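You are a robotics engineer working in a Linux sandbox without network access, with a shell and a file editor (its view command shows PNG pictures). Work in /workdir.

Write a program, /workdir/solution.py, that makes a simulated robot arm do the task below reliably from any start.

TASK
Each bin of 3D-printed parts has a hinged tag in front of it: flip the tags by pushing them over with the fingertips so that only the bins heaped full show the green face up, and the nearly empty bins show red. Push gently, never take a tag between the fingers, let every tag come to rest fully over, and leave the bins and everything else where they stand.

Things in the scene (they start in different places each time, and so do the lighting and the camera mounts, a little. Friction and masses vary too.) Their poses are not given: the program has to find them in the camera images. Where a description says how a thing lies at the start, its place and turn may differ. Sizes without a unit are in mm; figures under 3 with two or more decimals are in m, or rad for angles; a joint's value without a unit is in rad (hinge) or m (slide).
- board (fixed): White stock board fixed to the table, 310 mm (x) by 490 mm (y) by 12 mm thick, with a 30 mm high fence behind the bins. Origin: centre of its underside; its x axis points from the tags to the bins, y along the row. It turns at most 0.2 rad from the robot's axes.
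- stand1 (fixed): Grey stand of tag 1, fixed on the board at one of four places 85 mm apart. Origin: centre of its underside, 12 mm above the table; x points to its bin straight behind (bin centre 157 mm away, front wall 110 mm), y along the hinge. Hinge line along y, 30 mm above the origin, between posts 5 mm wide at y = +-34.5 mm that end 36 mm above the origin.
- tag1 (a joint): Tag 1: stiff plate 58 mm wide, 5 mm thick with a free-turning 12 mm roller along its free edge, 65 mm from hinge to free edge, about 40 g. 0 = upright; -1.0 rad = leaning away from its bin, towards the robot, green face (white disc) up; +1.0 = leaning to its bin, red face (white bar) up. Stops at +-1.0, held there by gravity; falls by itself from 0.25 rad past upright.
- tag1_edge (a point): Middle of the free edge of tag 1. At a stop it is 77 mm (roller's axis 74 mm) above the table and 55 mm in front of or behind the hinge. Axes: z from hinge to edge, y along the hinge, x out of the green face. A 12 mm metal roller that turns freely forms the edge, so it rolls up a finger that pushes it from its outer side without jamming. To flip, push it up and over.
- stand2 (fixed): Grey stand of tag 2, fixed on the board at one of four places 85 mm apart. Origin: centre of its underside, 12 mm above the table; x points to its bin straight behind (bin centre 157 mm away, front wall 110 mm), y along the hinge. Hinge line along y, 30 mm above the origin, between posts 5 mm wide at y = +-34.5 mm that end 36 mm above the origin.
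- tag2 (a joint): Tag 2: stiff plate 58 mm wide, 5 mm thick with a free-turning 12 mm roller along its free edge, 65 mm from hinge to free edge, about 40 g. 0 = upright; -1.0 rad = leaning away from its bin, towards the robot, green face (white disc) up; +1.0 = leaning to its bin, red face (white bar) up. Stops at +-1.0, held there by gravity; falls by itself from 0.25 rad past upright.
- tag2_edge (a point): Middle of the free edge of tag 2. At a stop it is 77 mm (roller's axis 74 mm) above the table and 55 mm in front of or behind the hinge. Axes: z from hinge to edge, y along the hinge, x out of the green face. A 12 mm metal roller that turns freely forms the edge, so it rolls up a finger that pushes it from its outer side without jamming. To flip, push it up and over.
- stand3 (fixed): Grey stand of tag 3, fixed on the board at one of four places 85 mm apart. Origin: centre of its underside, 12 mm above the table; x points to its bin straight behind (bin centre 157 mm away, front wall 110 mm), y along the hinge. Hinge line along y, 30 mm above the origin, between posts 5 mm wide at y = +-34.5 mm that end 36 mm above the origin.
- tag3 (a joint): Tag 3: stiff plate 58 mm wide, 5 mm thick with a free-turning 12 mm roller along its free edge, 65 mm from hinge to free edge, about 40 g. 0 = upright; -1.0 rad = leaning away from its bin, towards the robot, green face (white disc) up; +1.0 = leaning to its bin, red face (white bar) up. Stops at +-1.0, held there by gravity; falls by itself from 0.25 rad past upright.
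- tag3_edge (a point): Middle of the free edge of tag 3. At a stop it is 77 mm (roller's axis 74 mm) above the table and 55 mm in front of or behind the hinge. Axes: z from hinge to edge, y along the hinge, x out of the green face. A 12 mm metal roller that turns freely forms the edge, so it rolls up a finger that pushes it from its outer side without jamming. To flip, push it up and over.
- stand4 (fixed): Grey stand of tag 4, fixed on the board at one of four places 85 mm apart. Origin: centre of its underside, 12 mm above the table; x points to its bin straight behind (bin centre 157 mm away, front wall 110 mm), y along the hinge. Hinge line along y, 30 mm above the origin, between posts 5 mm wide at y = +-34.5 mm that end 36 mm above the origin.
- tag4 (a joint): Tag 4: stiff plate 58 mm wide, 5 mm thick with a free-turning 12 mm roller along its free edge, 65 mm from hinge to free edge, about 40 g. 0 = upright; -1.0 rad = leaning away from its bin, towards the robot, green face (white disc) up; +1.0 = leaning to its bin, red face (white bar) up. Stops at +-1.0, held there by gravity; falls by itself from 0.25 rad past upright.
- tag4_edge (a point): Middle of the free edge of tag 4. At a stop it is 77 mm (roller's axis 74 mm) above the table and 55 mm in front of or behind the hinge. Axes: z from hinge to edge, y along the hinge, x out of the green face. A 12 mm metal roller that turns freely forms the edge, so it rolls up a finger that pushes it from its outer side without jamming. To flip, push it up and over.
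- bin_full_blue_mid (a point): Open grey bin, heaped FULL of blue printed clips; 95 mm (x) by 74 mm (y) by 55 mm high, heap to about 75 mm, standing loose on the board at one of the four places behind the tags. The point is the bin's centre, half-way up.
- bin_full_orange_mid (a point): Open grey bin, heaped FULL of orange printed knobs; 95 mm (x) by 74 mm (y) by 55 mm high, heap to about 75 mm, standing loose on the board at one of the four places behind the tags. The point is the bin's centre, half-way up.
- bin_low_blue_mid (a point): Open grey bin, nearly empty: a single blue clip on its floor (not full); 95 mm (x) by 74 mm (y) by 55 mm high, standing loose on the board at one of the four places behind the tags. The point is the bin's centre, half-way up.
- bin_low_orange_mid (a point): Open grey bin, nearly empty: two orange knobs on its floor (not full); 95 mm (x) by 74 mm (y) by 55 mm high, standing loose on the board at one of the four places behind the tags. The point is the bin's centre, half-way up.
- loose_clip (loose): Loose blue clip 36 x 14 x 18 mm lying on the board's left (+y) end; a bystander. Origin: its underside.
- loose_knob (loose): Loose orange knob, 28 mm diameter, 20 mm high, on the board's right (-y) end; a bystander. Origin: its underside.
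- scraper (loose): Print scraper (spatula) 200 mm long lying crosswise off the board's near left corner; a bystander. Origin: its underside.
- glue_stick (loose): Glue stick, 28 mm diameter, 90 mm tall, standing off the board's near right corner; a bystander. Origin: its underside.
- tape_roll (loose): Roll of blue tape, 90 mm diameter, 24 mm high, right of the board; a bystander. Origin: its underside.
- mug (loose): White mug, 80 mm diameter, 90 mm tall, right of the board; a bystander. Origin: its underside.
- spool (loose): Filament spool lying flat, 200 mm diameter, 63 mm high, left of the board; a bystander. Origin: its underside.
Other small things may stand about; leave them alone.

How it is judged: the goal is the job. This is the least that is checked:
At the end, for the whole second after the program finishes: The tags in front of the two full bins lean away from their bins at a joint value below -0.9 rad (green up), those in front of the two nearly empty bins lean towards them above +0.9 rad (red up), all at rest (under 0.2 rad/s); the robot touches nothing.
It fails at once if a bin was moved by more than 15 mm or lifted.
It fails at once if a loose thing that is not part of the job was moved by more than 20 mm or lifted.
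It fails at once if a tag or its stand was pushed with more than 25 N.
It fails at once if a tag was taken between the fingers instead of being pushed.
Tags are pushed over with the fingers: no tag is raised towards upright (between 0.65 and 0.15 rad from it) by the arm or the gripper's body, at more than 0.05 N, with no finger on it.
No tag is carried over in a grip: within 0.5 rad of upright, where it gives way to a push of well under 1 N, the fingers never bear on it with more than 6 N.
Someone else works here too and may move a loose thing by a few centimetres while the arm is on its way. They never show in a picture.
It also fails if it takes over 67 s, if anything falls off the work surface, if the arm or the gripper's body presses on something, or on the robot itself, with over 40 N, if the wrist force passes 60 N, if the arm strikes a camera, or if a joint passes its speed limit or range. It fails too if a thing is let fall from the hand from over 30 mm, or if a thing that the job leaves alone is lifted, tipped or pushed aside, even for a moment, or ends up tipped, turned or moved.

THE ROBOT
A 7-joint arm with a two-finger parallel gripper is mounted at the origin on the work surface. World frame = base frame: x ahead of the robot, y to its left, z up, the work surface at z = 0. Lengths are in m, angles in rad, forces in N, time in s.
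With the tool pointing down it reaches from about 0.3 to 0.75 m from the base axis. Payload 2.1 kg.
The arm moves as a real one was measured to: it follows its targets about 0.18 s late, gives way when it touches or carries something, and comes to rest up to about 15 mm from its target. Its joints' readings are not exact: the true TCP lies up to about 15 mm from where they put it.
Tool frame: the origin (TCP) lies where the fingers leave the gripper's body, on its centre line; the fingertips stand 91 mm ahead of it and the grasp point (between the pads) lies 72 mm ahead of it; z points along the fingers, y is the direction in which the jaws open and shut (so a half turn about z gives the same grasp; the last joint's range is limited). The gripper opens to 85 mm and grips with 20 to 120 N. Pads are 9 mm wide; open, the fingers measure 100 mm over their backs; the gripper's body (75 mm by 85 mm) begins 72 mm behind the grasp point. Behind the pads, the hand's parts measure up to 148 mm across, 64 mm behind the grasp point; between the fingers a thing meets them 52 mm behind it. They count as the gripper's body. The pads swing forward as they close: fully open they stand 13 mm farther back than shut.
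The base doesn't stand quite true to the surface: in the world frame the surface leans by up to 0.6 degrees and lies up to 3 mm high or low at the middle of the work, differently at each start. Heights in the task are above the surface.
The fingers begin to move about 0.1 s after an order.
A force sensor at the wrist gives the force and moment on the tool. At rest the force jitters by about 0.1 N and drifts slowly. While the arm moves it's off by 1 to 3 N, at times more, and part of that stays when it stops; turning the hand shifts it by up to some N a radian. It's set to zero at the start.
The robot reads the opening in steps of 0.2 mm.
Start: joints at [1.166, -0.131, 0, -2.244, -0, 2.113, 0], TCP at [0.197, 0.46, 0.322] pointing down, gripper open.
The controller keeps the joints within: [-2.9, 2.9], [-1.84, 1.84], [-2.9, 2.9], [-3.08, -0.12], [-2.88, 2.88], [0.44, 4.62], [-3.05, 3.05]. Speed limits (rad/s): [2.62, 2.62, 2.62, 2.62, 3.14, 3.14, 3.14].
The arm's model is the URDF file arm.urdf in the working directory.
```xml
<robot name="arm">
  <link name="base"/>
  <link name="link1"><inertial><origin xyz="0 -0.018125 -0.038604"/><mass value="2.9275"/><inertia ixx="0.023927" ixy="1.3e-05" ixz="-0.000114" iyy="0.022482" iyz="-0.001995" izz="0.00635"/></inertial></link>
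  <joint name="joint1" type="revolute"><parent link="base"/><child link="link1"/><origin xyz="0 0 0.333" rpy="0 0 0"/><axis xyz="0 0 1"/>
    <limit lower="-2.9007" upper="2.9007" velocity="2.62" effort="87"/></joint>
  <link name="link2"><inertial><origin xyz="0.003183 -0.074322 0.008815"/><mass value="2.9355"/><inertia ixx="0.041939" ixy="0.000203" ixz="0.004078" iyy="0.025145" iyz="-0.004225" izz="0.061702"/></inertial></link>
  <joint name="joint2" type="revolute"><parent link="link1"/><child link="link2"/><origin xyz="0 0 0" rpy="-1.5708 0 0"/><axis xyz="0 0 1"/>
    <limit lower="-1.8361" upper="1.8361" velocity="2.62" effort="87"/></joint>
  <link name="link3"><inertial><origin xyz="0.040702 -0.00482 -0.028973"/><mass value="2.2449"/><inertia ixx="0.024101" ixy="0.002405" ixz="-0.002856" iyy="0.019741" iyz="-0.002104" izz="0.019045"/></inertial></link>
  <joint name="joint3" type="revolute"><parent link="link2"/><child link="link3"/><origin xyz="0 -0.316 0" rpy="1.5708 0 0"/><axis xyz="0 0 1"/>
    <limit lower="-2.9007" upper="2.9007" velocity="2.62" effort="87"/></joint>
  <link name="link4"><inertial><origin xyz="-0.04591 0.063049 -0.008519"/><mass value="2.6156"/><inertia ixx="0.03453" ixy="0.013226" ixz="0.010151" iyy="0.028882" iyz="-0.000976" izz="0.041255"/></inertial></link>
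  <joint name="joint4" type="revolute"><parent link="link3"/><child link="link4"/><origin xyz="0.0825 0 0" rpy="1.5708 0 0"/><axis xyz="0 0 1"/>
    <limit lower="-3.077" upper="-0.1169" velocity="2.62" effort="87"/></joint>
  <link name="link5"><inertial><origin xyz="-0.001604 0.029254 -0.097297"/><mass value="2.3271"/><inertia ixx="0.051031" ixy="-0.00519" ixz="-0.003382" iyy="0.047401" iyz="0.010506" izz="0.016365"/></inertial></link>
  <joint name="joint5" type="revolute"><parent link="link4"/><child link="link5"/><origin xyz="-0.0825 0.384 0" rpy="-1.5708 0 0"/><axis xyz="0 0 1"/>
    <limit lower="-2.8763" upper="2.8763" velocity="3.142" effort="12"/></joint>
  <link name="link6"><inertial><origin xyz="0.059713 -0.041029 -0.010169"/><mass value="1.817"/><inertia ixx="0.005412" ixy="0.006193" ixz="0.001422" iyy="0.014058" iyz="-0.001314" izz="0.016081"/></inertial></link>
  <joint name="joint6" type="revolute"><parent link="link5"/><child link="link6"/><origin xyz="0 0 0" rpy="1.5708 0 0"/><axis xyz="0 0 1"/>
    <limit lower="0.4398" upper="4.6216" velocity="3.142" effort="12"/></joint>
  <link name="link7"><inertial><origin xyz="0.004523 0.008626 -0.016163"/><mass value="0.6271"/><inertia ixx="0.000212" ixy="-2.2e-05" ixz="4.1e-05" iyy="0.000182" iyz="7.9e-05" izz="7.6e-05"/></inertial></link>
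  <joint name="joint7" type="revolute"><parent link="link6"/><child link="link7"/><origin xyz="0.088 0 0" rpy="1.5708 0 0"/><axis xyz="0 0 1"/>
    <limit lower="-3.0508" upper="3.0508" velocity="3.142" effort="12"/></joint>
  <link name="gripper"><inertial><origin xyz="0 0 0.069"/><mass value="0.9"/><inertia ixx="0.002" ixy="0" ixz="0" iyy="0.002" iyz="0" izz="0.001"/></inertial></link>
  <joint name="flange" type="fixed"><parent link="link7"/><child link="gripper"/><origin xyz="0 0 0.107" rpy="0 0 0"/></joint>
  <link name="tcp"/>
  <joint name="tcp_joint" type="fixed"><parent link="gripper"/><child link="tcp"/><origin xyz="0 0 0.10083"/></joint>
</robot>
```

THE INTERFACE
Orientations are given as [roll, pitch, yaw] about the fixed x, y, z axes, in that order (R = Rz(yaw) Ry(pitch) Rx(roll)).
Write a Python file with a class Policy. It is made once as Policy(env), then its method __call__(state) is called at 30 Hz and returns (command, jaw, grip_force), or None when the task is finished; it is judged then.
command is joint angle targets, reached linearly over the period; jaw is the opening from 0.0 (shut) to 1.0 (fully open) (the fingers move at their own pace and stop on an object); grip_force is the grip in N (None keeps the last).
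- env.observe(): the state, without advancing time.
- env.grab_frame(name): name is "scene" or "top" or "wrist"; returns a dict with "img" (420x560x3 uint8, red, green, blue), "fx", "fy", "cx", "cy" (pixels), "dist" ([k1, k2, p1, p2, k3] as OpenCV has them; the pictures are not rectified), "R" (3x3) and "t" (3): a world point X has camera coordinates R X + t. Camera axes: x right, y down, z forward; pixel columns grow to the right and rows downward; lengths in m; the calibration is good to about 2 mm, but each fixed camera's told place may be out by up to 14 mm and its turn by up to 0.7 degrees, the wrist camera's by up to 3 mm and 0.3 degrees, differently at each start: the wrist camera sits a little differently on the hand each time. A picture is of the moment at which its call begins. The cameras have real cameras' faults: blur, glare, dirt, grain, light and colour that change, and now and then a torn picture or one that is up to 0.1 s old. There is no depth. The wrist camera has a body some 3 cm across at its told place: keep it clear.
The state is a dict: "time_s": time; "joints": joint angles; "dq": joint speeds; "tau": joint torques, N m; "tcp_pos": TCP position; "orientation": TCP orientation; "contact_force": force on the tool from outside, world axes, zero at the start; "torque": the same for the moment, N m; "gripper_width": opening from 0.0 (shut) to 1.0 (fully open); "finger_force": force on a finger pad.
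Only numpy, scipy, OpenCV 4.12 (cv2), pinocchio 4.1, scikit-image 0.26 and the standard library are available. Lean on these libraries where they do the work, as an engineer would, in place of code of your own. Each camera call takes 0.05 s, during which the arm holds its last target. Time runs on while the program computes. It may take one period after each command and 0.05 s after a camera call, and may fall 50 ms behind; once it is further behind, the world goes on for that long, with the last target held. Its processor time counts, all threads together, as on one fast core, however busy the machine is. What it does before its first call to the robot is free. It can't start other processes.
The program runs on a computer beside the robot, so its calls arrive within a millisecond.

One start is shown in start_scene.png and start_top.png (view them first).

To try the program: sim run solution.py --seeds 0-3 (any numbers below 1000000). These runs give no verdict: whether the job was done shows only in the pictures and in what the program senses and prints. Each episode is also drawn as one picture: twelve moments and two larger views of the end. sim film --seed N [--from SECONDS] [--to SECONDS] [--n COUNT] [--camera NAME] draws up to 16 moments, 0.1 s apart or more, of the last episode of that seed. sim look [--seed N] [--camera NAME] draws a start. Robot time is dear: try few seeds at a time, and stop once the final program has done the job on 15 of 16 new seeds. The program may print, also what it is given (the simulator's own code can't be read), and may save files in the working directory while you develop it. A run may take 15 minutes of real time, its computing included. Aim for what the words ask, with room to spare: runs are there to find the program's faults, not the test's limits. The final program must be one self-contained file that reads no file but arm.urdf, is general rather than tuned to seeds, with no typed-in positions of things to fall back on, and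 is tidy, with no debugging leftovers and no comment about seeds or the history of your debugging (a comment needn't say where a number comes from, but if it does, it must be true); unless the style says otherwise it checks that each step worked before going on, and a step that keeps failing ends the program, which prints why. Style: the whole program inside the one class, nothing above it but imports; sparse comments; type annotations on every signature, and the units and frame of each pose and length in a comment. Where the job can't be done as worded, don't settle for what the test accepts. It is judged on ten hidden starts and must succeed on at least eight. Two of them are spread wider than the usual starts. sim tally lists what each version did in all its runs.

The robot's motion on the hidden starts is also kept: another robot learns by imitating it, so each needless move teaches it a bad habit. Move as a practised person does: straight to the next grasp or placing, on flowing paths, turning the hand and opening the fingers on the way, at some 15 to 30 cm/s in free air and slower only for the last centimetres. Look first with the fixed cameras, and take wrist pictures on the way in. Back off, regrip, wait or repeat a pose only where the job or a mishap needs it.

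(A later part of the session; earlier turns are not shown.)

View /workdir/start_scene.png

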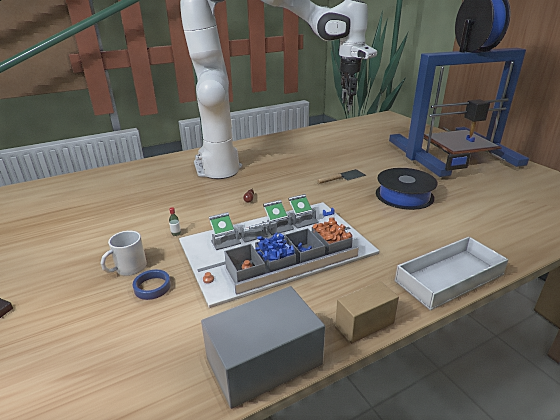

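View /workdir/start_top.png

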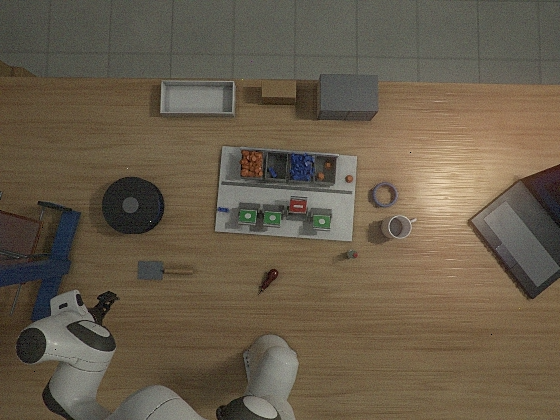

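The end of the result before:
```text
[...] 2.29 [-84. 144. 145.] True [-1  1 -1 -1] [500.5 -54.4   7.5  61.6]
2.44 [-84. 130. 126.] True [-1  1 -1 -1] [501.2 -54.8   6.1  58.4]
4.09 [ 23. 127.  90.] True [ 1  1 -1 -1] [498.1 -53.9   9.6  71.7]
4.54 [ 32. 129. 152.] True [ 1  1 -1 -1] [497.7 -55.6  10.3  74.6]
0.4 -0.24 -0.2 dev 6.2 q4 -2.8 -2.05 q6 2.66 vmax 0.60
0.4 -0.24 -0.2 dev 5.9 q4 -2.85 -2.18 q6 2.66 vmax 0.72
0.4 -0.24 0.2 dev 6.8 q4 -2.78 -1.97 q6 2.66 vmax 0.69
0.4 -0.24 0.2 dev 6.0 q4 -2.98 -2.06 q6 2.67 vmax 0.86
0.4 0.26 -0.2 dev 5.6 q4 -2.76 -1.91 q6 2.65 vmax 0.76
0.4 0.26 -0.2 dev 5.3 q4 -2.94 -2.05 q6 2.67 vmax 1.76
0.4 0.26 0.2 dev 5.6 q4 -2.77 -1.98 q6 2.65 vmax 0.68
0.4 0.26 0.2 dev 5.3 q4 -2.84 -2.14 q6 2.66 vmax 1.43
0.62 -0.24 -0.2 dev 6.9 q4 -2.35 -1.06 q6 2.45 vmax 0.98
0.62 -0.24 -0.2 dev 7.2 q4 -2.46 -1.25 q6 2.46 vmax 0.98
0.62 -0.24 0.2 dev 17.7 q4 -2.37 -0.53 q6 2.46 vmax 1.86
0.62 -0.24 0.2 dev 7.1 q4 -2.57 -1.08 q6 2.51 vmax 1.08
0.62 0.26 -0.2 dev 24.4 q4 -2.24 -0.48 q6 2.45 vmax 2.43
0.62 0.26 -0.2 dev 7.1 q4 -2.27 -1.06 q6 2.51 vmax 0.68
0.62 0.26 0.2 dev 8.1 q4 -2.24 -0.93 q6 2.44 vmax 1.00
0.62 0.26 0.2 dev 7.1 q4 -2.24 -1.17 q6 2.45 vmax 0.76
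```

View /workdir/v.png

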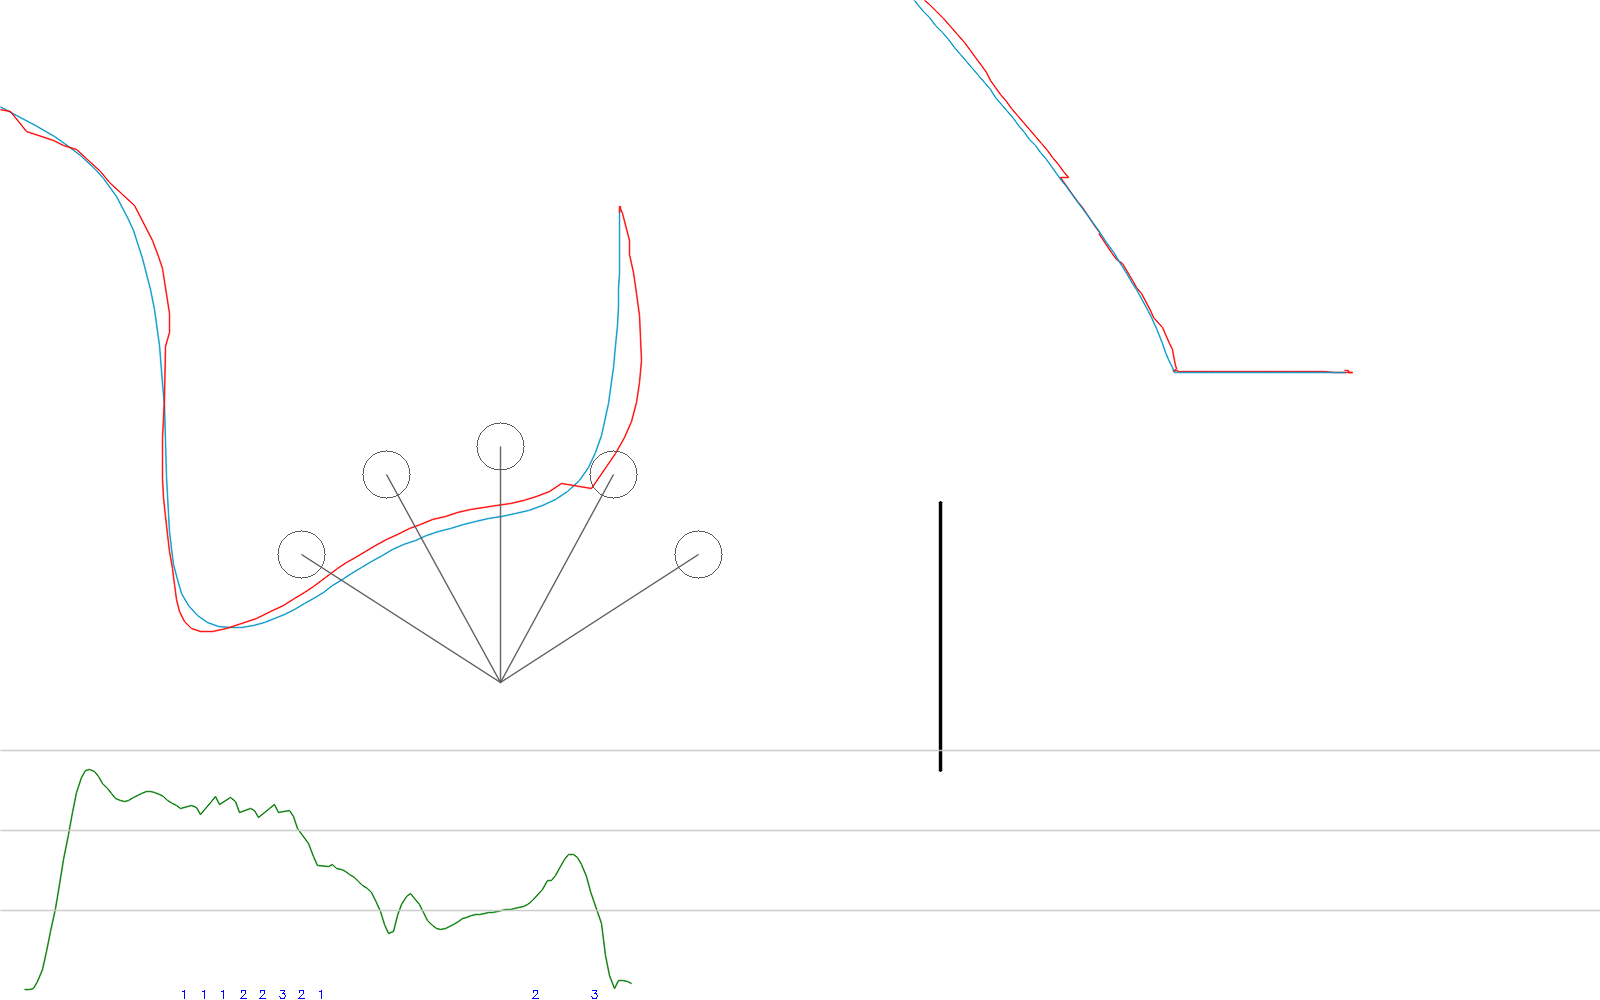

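```bash
cd /workdir; sim run solution.py --seeds 2000-2007 | tee a.txt | grep -v drawn; cat > ends.py <<'E'
import sys,re,cv2,numpy as np
ims=[]
for s,p in re.findall(r'seed (\d+) drawn, picture: (\S+)',open(sys.argv[1]).read()):
    a=cv2.imread(p);up=lambda c:cv2.resize(c,(400,300),interpolation=cv2.INTER_CUBIC)
    im=np.hstack([up(a[70:160,95:215]),up(a[520:610,995:1115]),up(a[675:,:600]),up(a[765:975,760:1040])]);cv2.putText(im,s,(3,20),0,.7,(0,255,255),2);ims.append(im)
cv2.imwrite('e1.png',np.vstack(ims[:4]));cv2.imwrite('e2.png',np.vstack(ims[4:]))
E
python ends.py a.txt
```

View /workdir/e1.png

View /workdir/e2.png

```text
seed 2000: ran (10.98 s, 0.12 s of it while the program computed)
  peaks (forces smoothed over 0.04 s; joint_speed as a share of its limit): {'wrist_N': 1.69, 'joint_speed': 0.21}
  printed:
    Done: the full bins show green, the nearly empty ones red.
seed 2001: ran (7.42 s, 0.12 s of it while the program computed)
  peaks (forces smoothed over 0.04 s; joint_speed as a share of its limit): {'wrist_N': 1.55, 'joint_speed': 0.29}
  printed:
    Done: the full bins show green, the nearly empty ones red.
seed 2002: ran (11.12 s, 0.11 s of it while the program computed)
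  peaks (forces smoothed over 0.04 s; joint_speed as a share of its limit): {'wrist_N': 1.84, 'joint_speed': 0.2}
  printed:
    Done: the full bins show green, the nearly empty ones red.
seed 2003: ran (11.47 s, 0.11 s of it while the program computed)
  peaks (forces smoothed over 0.04 s; joint_speed as a share of its limit): {'wrist_N': 1.69, 'joint_speed': 0.2}
  printed:
    Done: the full bins show green, the nearly empty ones red.
seed 2004: ran (11.45 s, 0.08 s of it while the program computed)
  peaks (forces smoothed over 0.04 s; joint_speed as a share of its limit): {'wrist_N': 1.7, 'joint_speed': 0.26}
  printed:
    Done: the full bins show green, the nearly empty ones red.
seed 2005: ran (5.98 s, 0.07 s of it while the program computed)
  peaks (forces smoothed over 0.04 s; joint_speed as a share of its limit): {'wrist_N': 1.9, 'joint_speed': 0.21}
  printed:
    Done: the full bins show green, the nearly empty ones red.
seed 2006: ran (12.27 s, 0.12 s of it while the program computed)
  peaks (forces smoothed over 0.04 s; joint_speed as a share of its limit): {'wrist_N': 1.87, 'joint_speed': 0.2}
  printed:
    Done: the full bins show green, the nearly empty ones red.
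seed 2007: ran (7.33 s, 0.1 s of it while the program computed)
  peaks (forces smoothed over 0.04 s; joint_speed as a share of its limit): {'wrist_N': 1.59, 'joint_speed': 0.23}
  printed:
    Done: the full bins show green, the nearly empty ones red.
8 run
```

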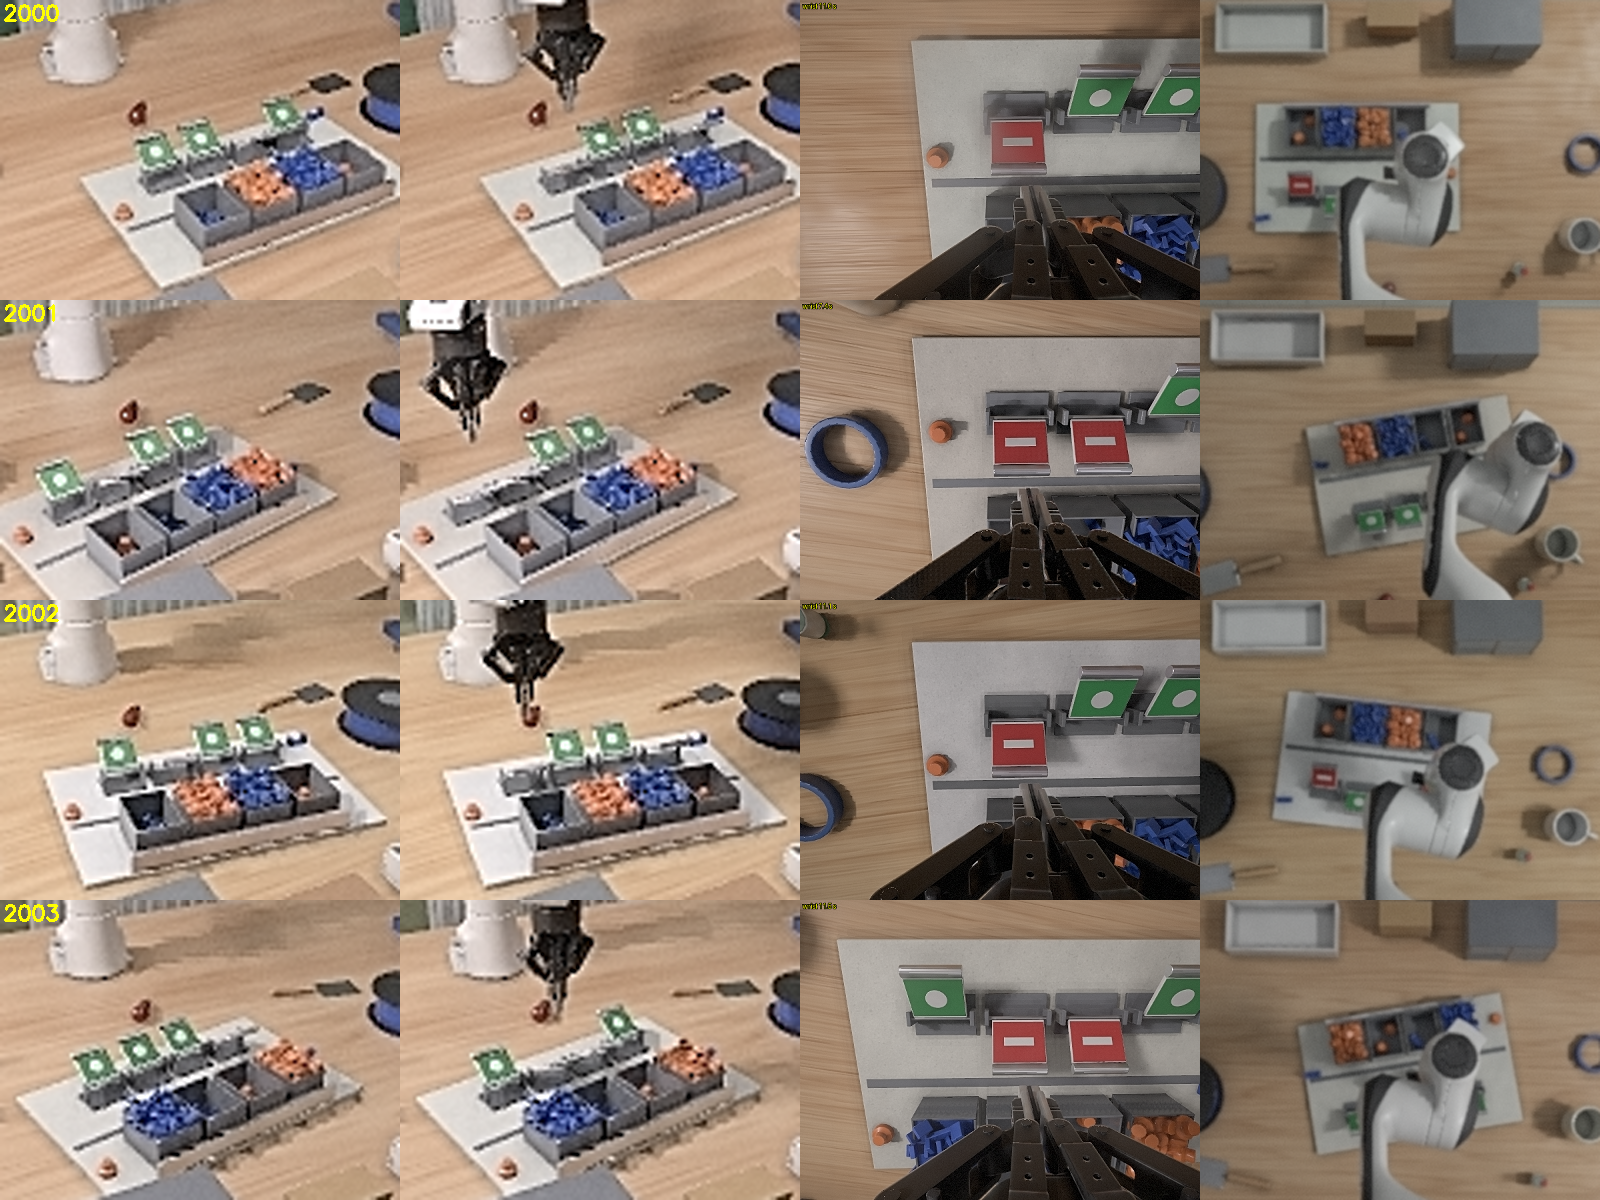

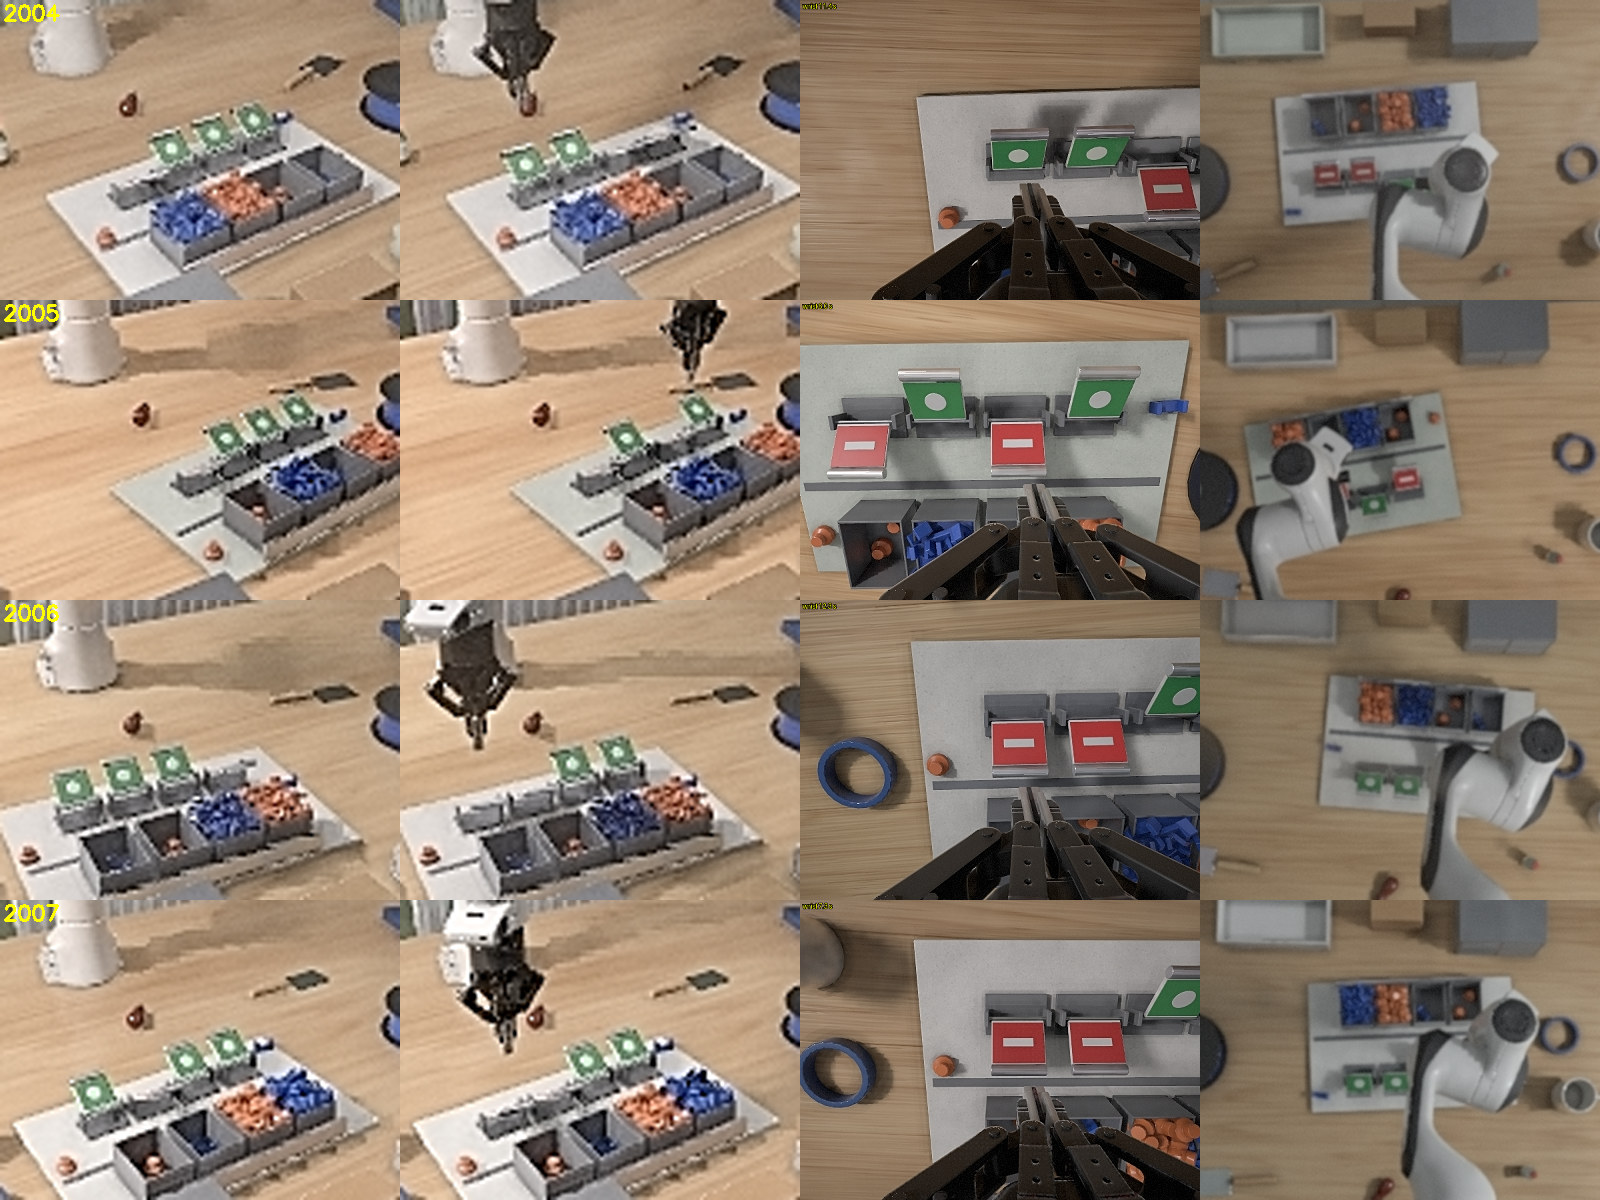

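```bash
cd /workdir; sim run solution.py --seeds 2008-2015 | tee b.txt | grep -v drawn; python ends.py b.txt; sim tally
```

View /workdir/e1.png

View /workdir/e2.png

```text
seed 2008: ran (11.27 s, 0.1 s of it while the program computed)
  peaks (forces smoothed over 0.04 s; joint_speed as a share of its limit): {'wrist_N': 1.9, 'joint_speed': 0.21}
  printed:
    Done: the full bins show green, the nearly empty ones red.
seed 2009: ran (10.9 s, 0.12 s of it while the program computed)
  peaks (forces smoothed over 0.04 s; joint_speed as a share of its limit): {'wrist_N': 1.9, 'joint_speed': 0.25}
  printed:
    Done: the full bins show green, the nearly empty ones red.
seed 2010: ran (7.19 s, 0.09 s of it while the program computed)
  peaks (forces smoothed over 0.04 s; joint_speed as a share of its limit): {'wrist_N': 2.0, 'joint_speed': 0.29}
  printed:
    Done: the full bins show green, the nearly empty ones red.
seed 2011: ran (11.67 s, 0.1 s of it while the program computed)
  peaks (forces smoothed over 0.04 s; joint_speed as a share of its limit): {'wrist_N': 1.65, 'joint_speed': 0.2}
  printed:
    Done: the full bins show green, the nearly empty ones red.
seed 2012: ran (11.16 s, 0.09 s of it while the program computed)
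  peaks (forces smoothed over 0.04 s; joint_speed as a share of its limit): {'wrist_N': 1.79, 'joint_speed': 0.23}
  printed:
    Done: the full bins show green, the nearly empty ones red.
seed 2013: ran (6.51 s, 0.07 s of it while the program computed)
  peaks (forces smoothed over 0.04 s; joint_speed as a share of its limit): {'wrist_N': 1.56, 'joint_speed': 0.25}
  printed:
    Done: the full bins show green, the nearly empty ones red.
seed 2014: ran (7.02 s, 0.08 s of it while the program computed)
  peaks (forces smoothed over 0.04 s; joint_speed as a share of its limit): {'wrist_N': 1.6, 'joint_speed': 0.23}
  printed:
    Done: the full bins show green, the nearly empty ones red.
seed 2015: ran (11.33 s, 0.1 s of it while the program computed)
  peaks (forces smoothed over 0.04 s; joint_speed as a share of its limit): {'wrist_N': 1.69, 'joint_speed': 0.23}
  printed:
    Done: the full bins show green, the nearly empty ones red.
8 run
version 1, probe.py: 2 runs, on seeds 0-1; peak wrist force 0 N, highest fall 0 mm, largest shift of a thing to be left alone 0 mm
version 2, probe2.py: 1 runs, on seeds 0; peak wrist force 2 N, highest fall 0 mm, largest shift of a thing to be left alone 0 mm
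version 3, dev.py: 2 runs, on seeds 1-2; peak wrist force 3 N, highest fall 0 mm, largest shift of a thing to be left alone 0 mm
version 4, dev.py: 4 runs, on seeds 6,9,11,18; peak wrist force 2 N, highest fall 0 mm, largest shift of a thing to be left alone 0 mm
version 5, dev.py: 1 runs, on seeds 3; peak wrist force 14 N, highest fall 0 mm, largest shift of a thing to be left alone 0 mm
version 6, solution.py: 4 runs, on seeds 1000-1003; peak wrist force 2 N, highest fall 0 mm, largest shift of a thing to be left alone 0 mm
version 7, dev.py: 1 runs, on seeds 1003; peak wrist force 2 N, highest fall 0 mm, largest shift of a thing to be left alone 0 mm
version 8, dev.py: 1 runs, on seeds 1003; peak wrist force 2 N, highest fall 0 mm, largest shift of a thing to be left alone 0 mm
version 9, solution.py as it stands: 16 runs, on seeds 2000-2015; peak wrist force 2 N, highest fall 0 mm, largest shift of a thing to be left alone 0 mm
```

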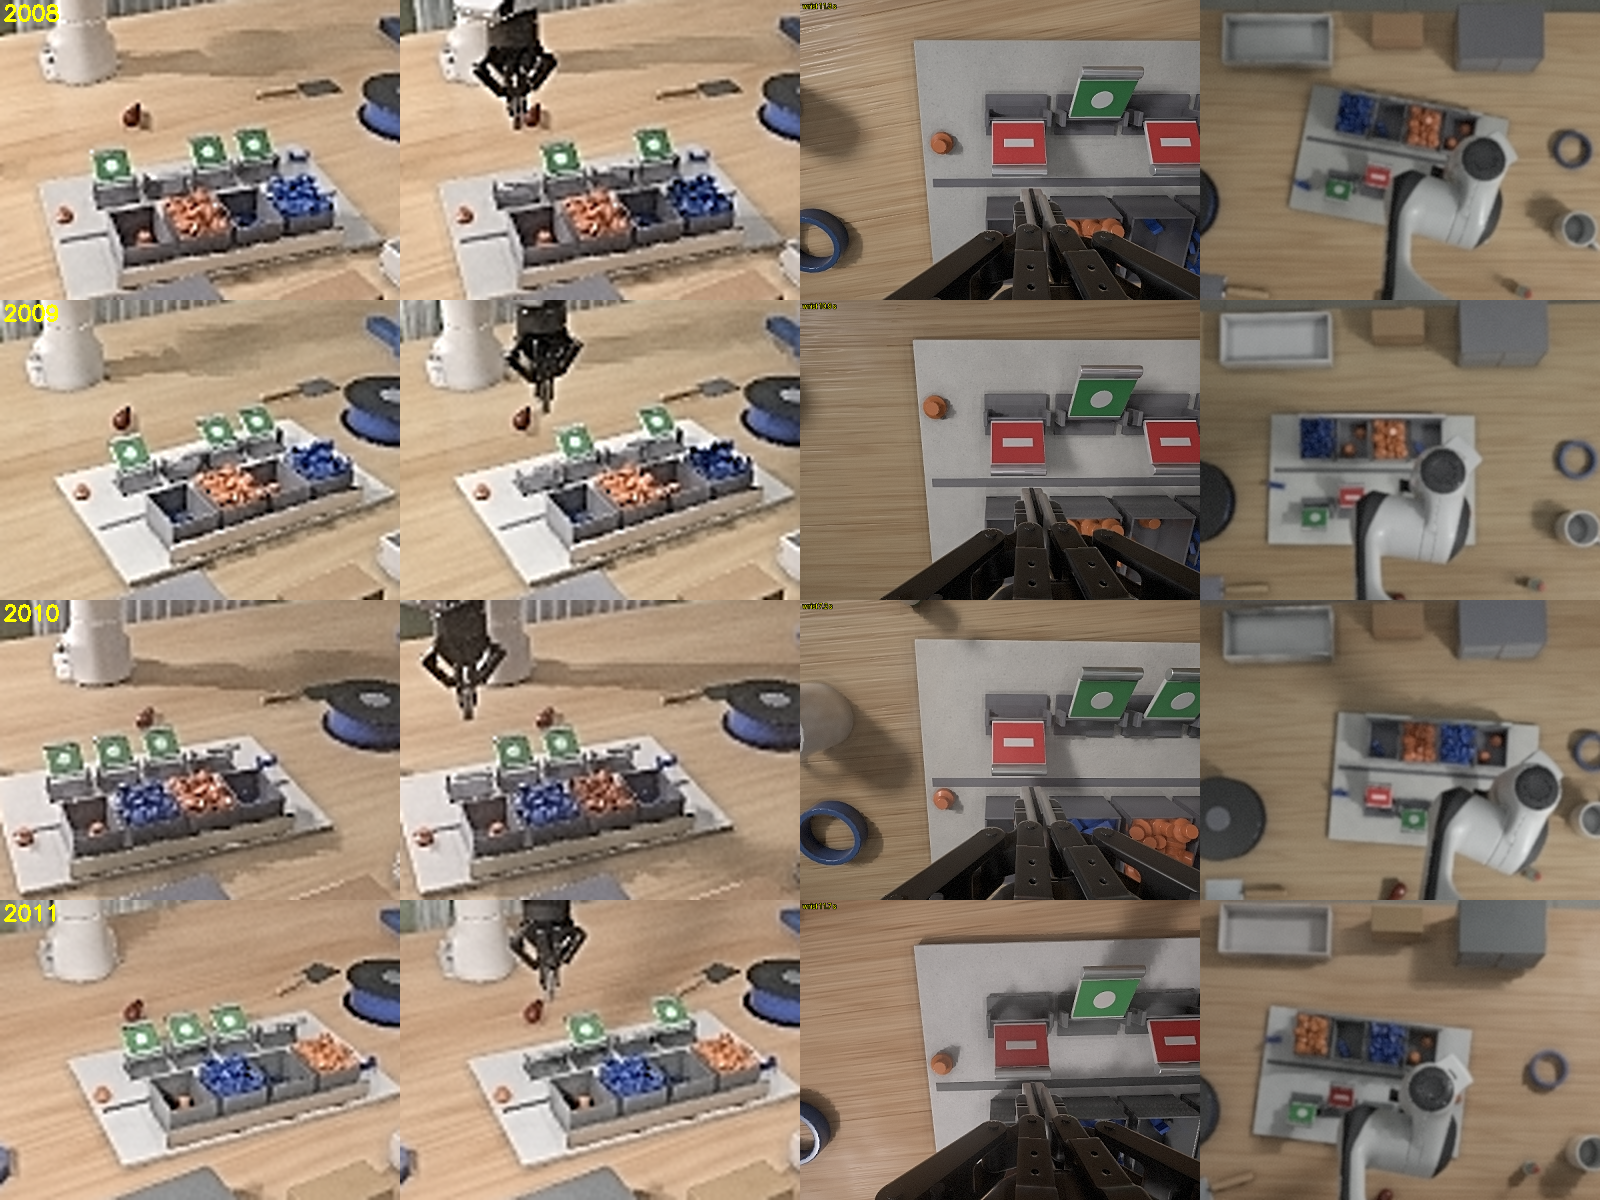

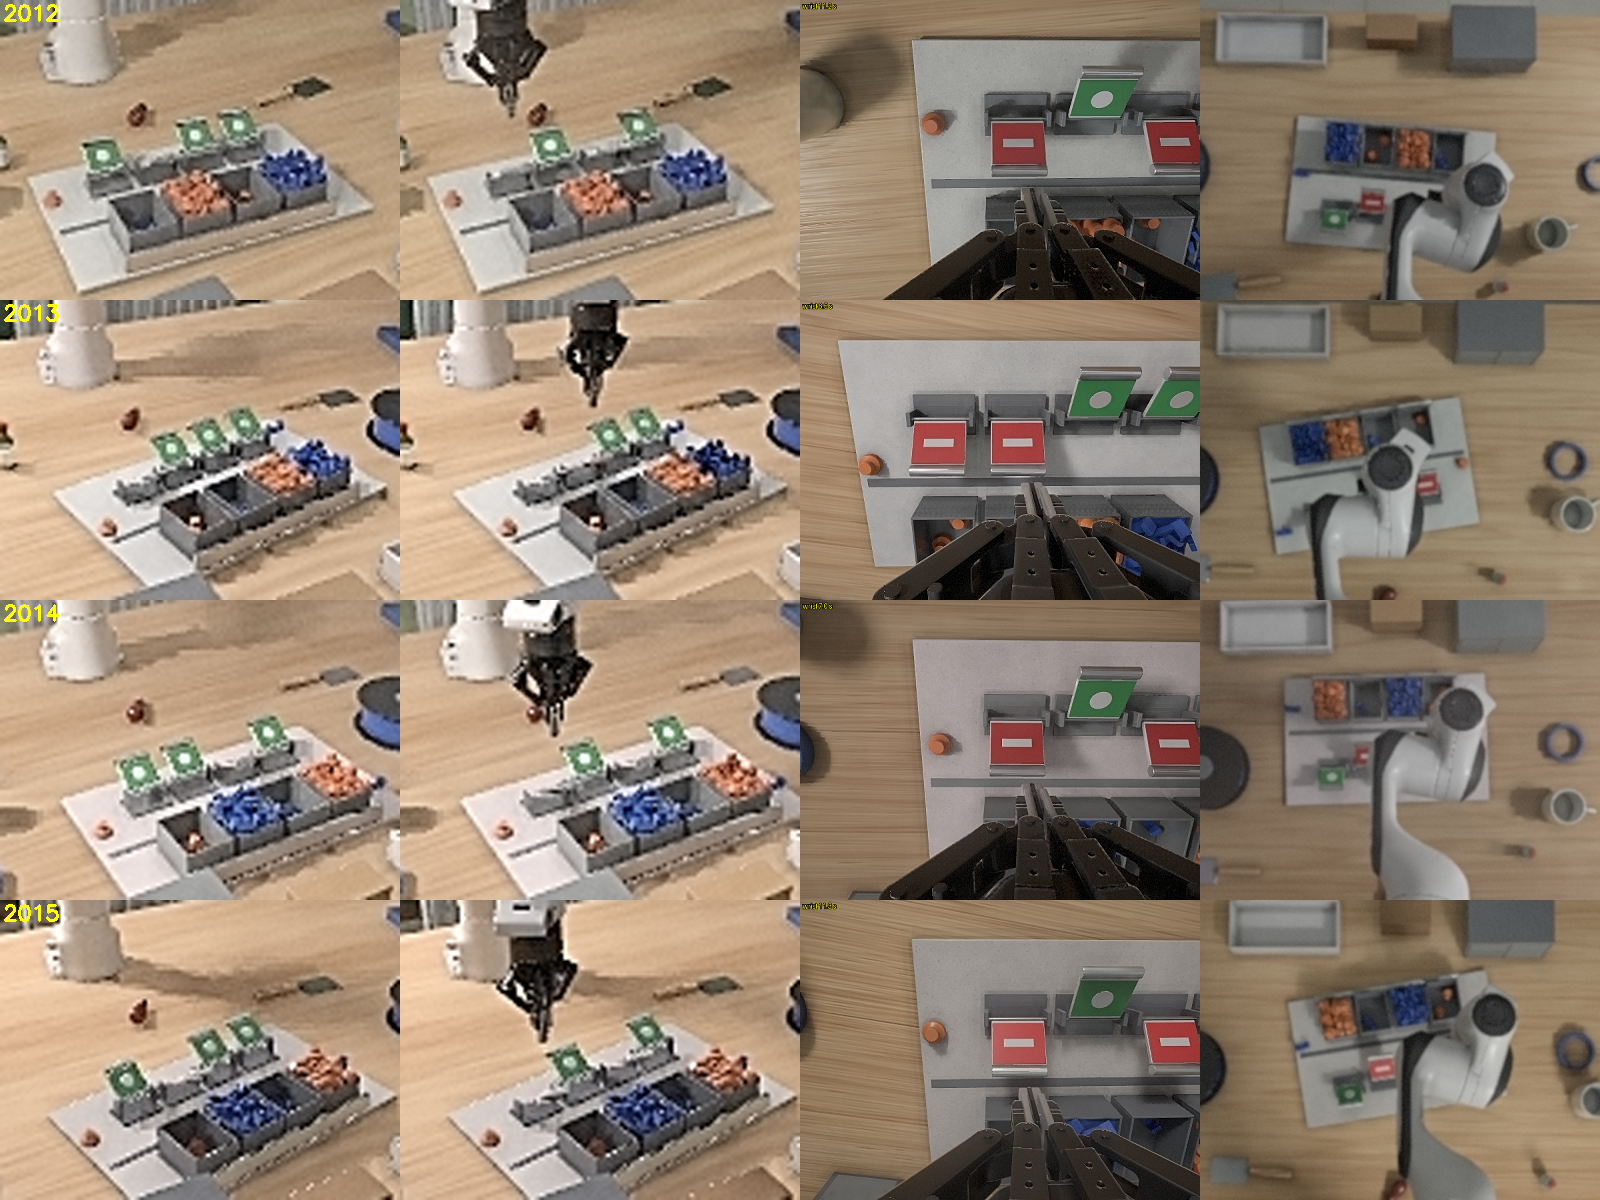

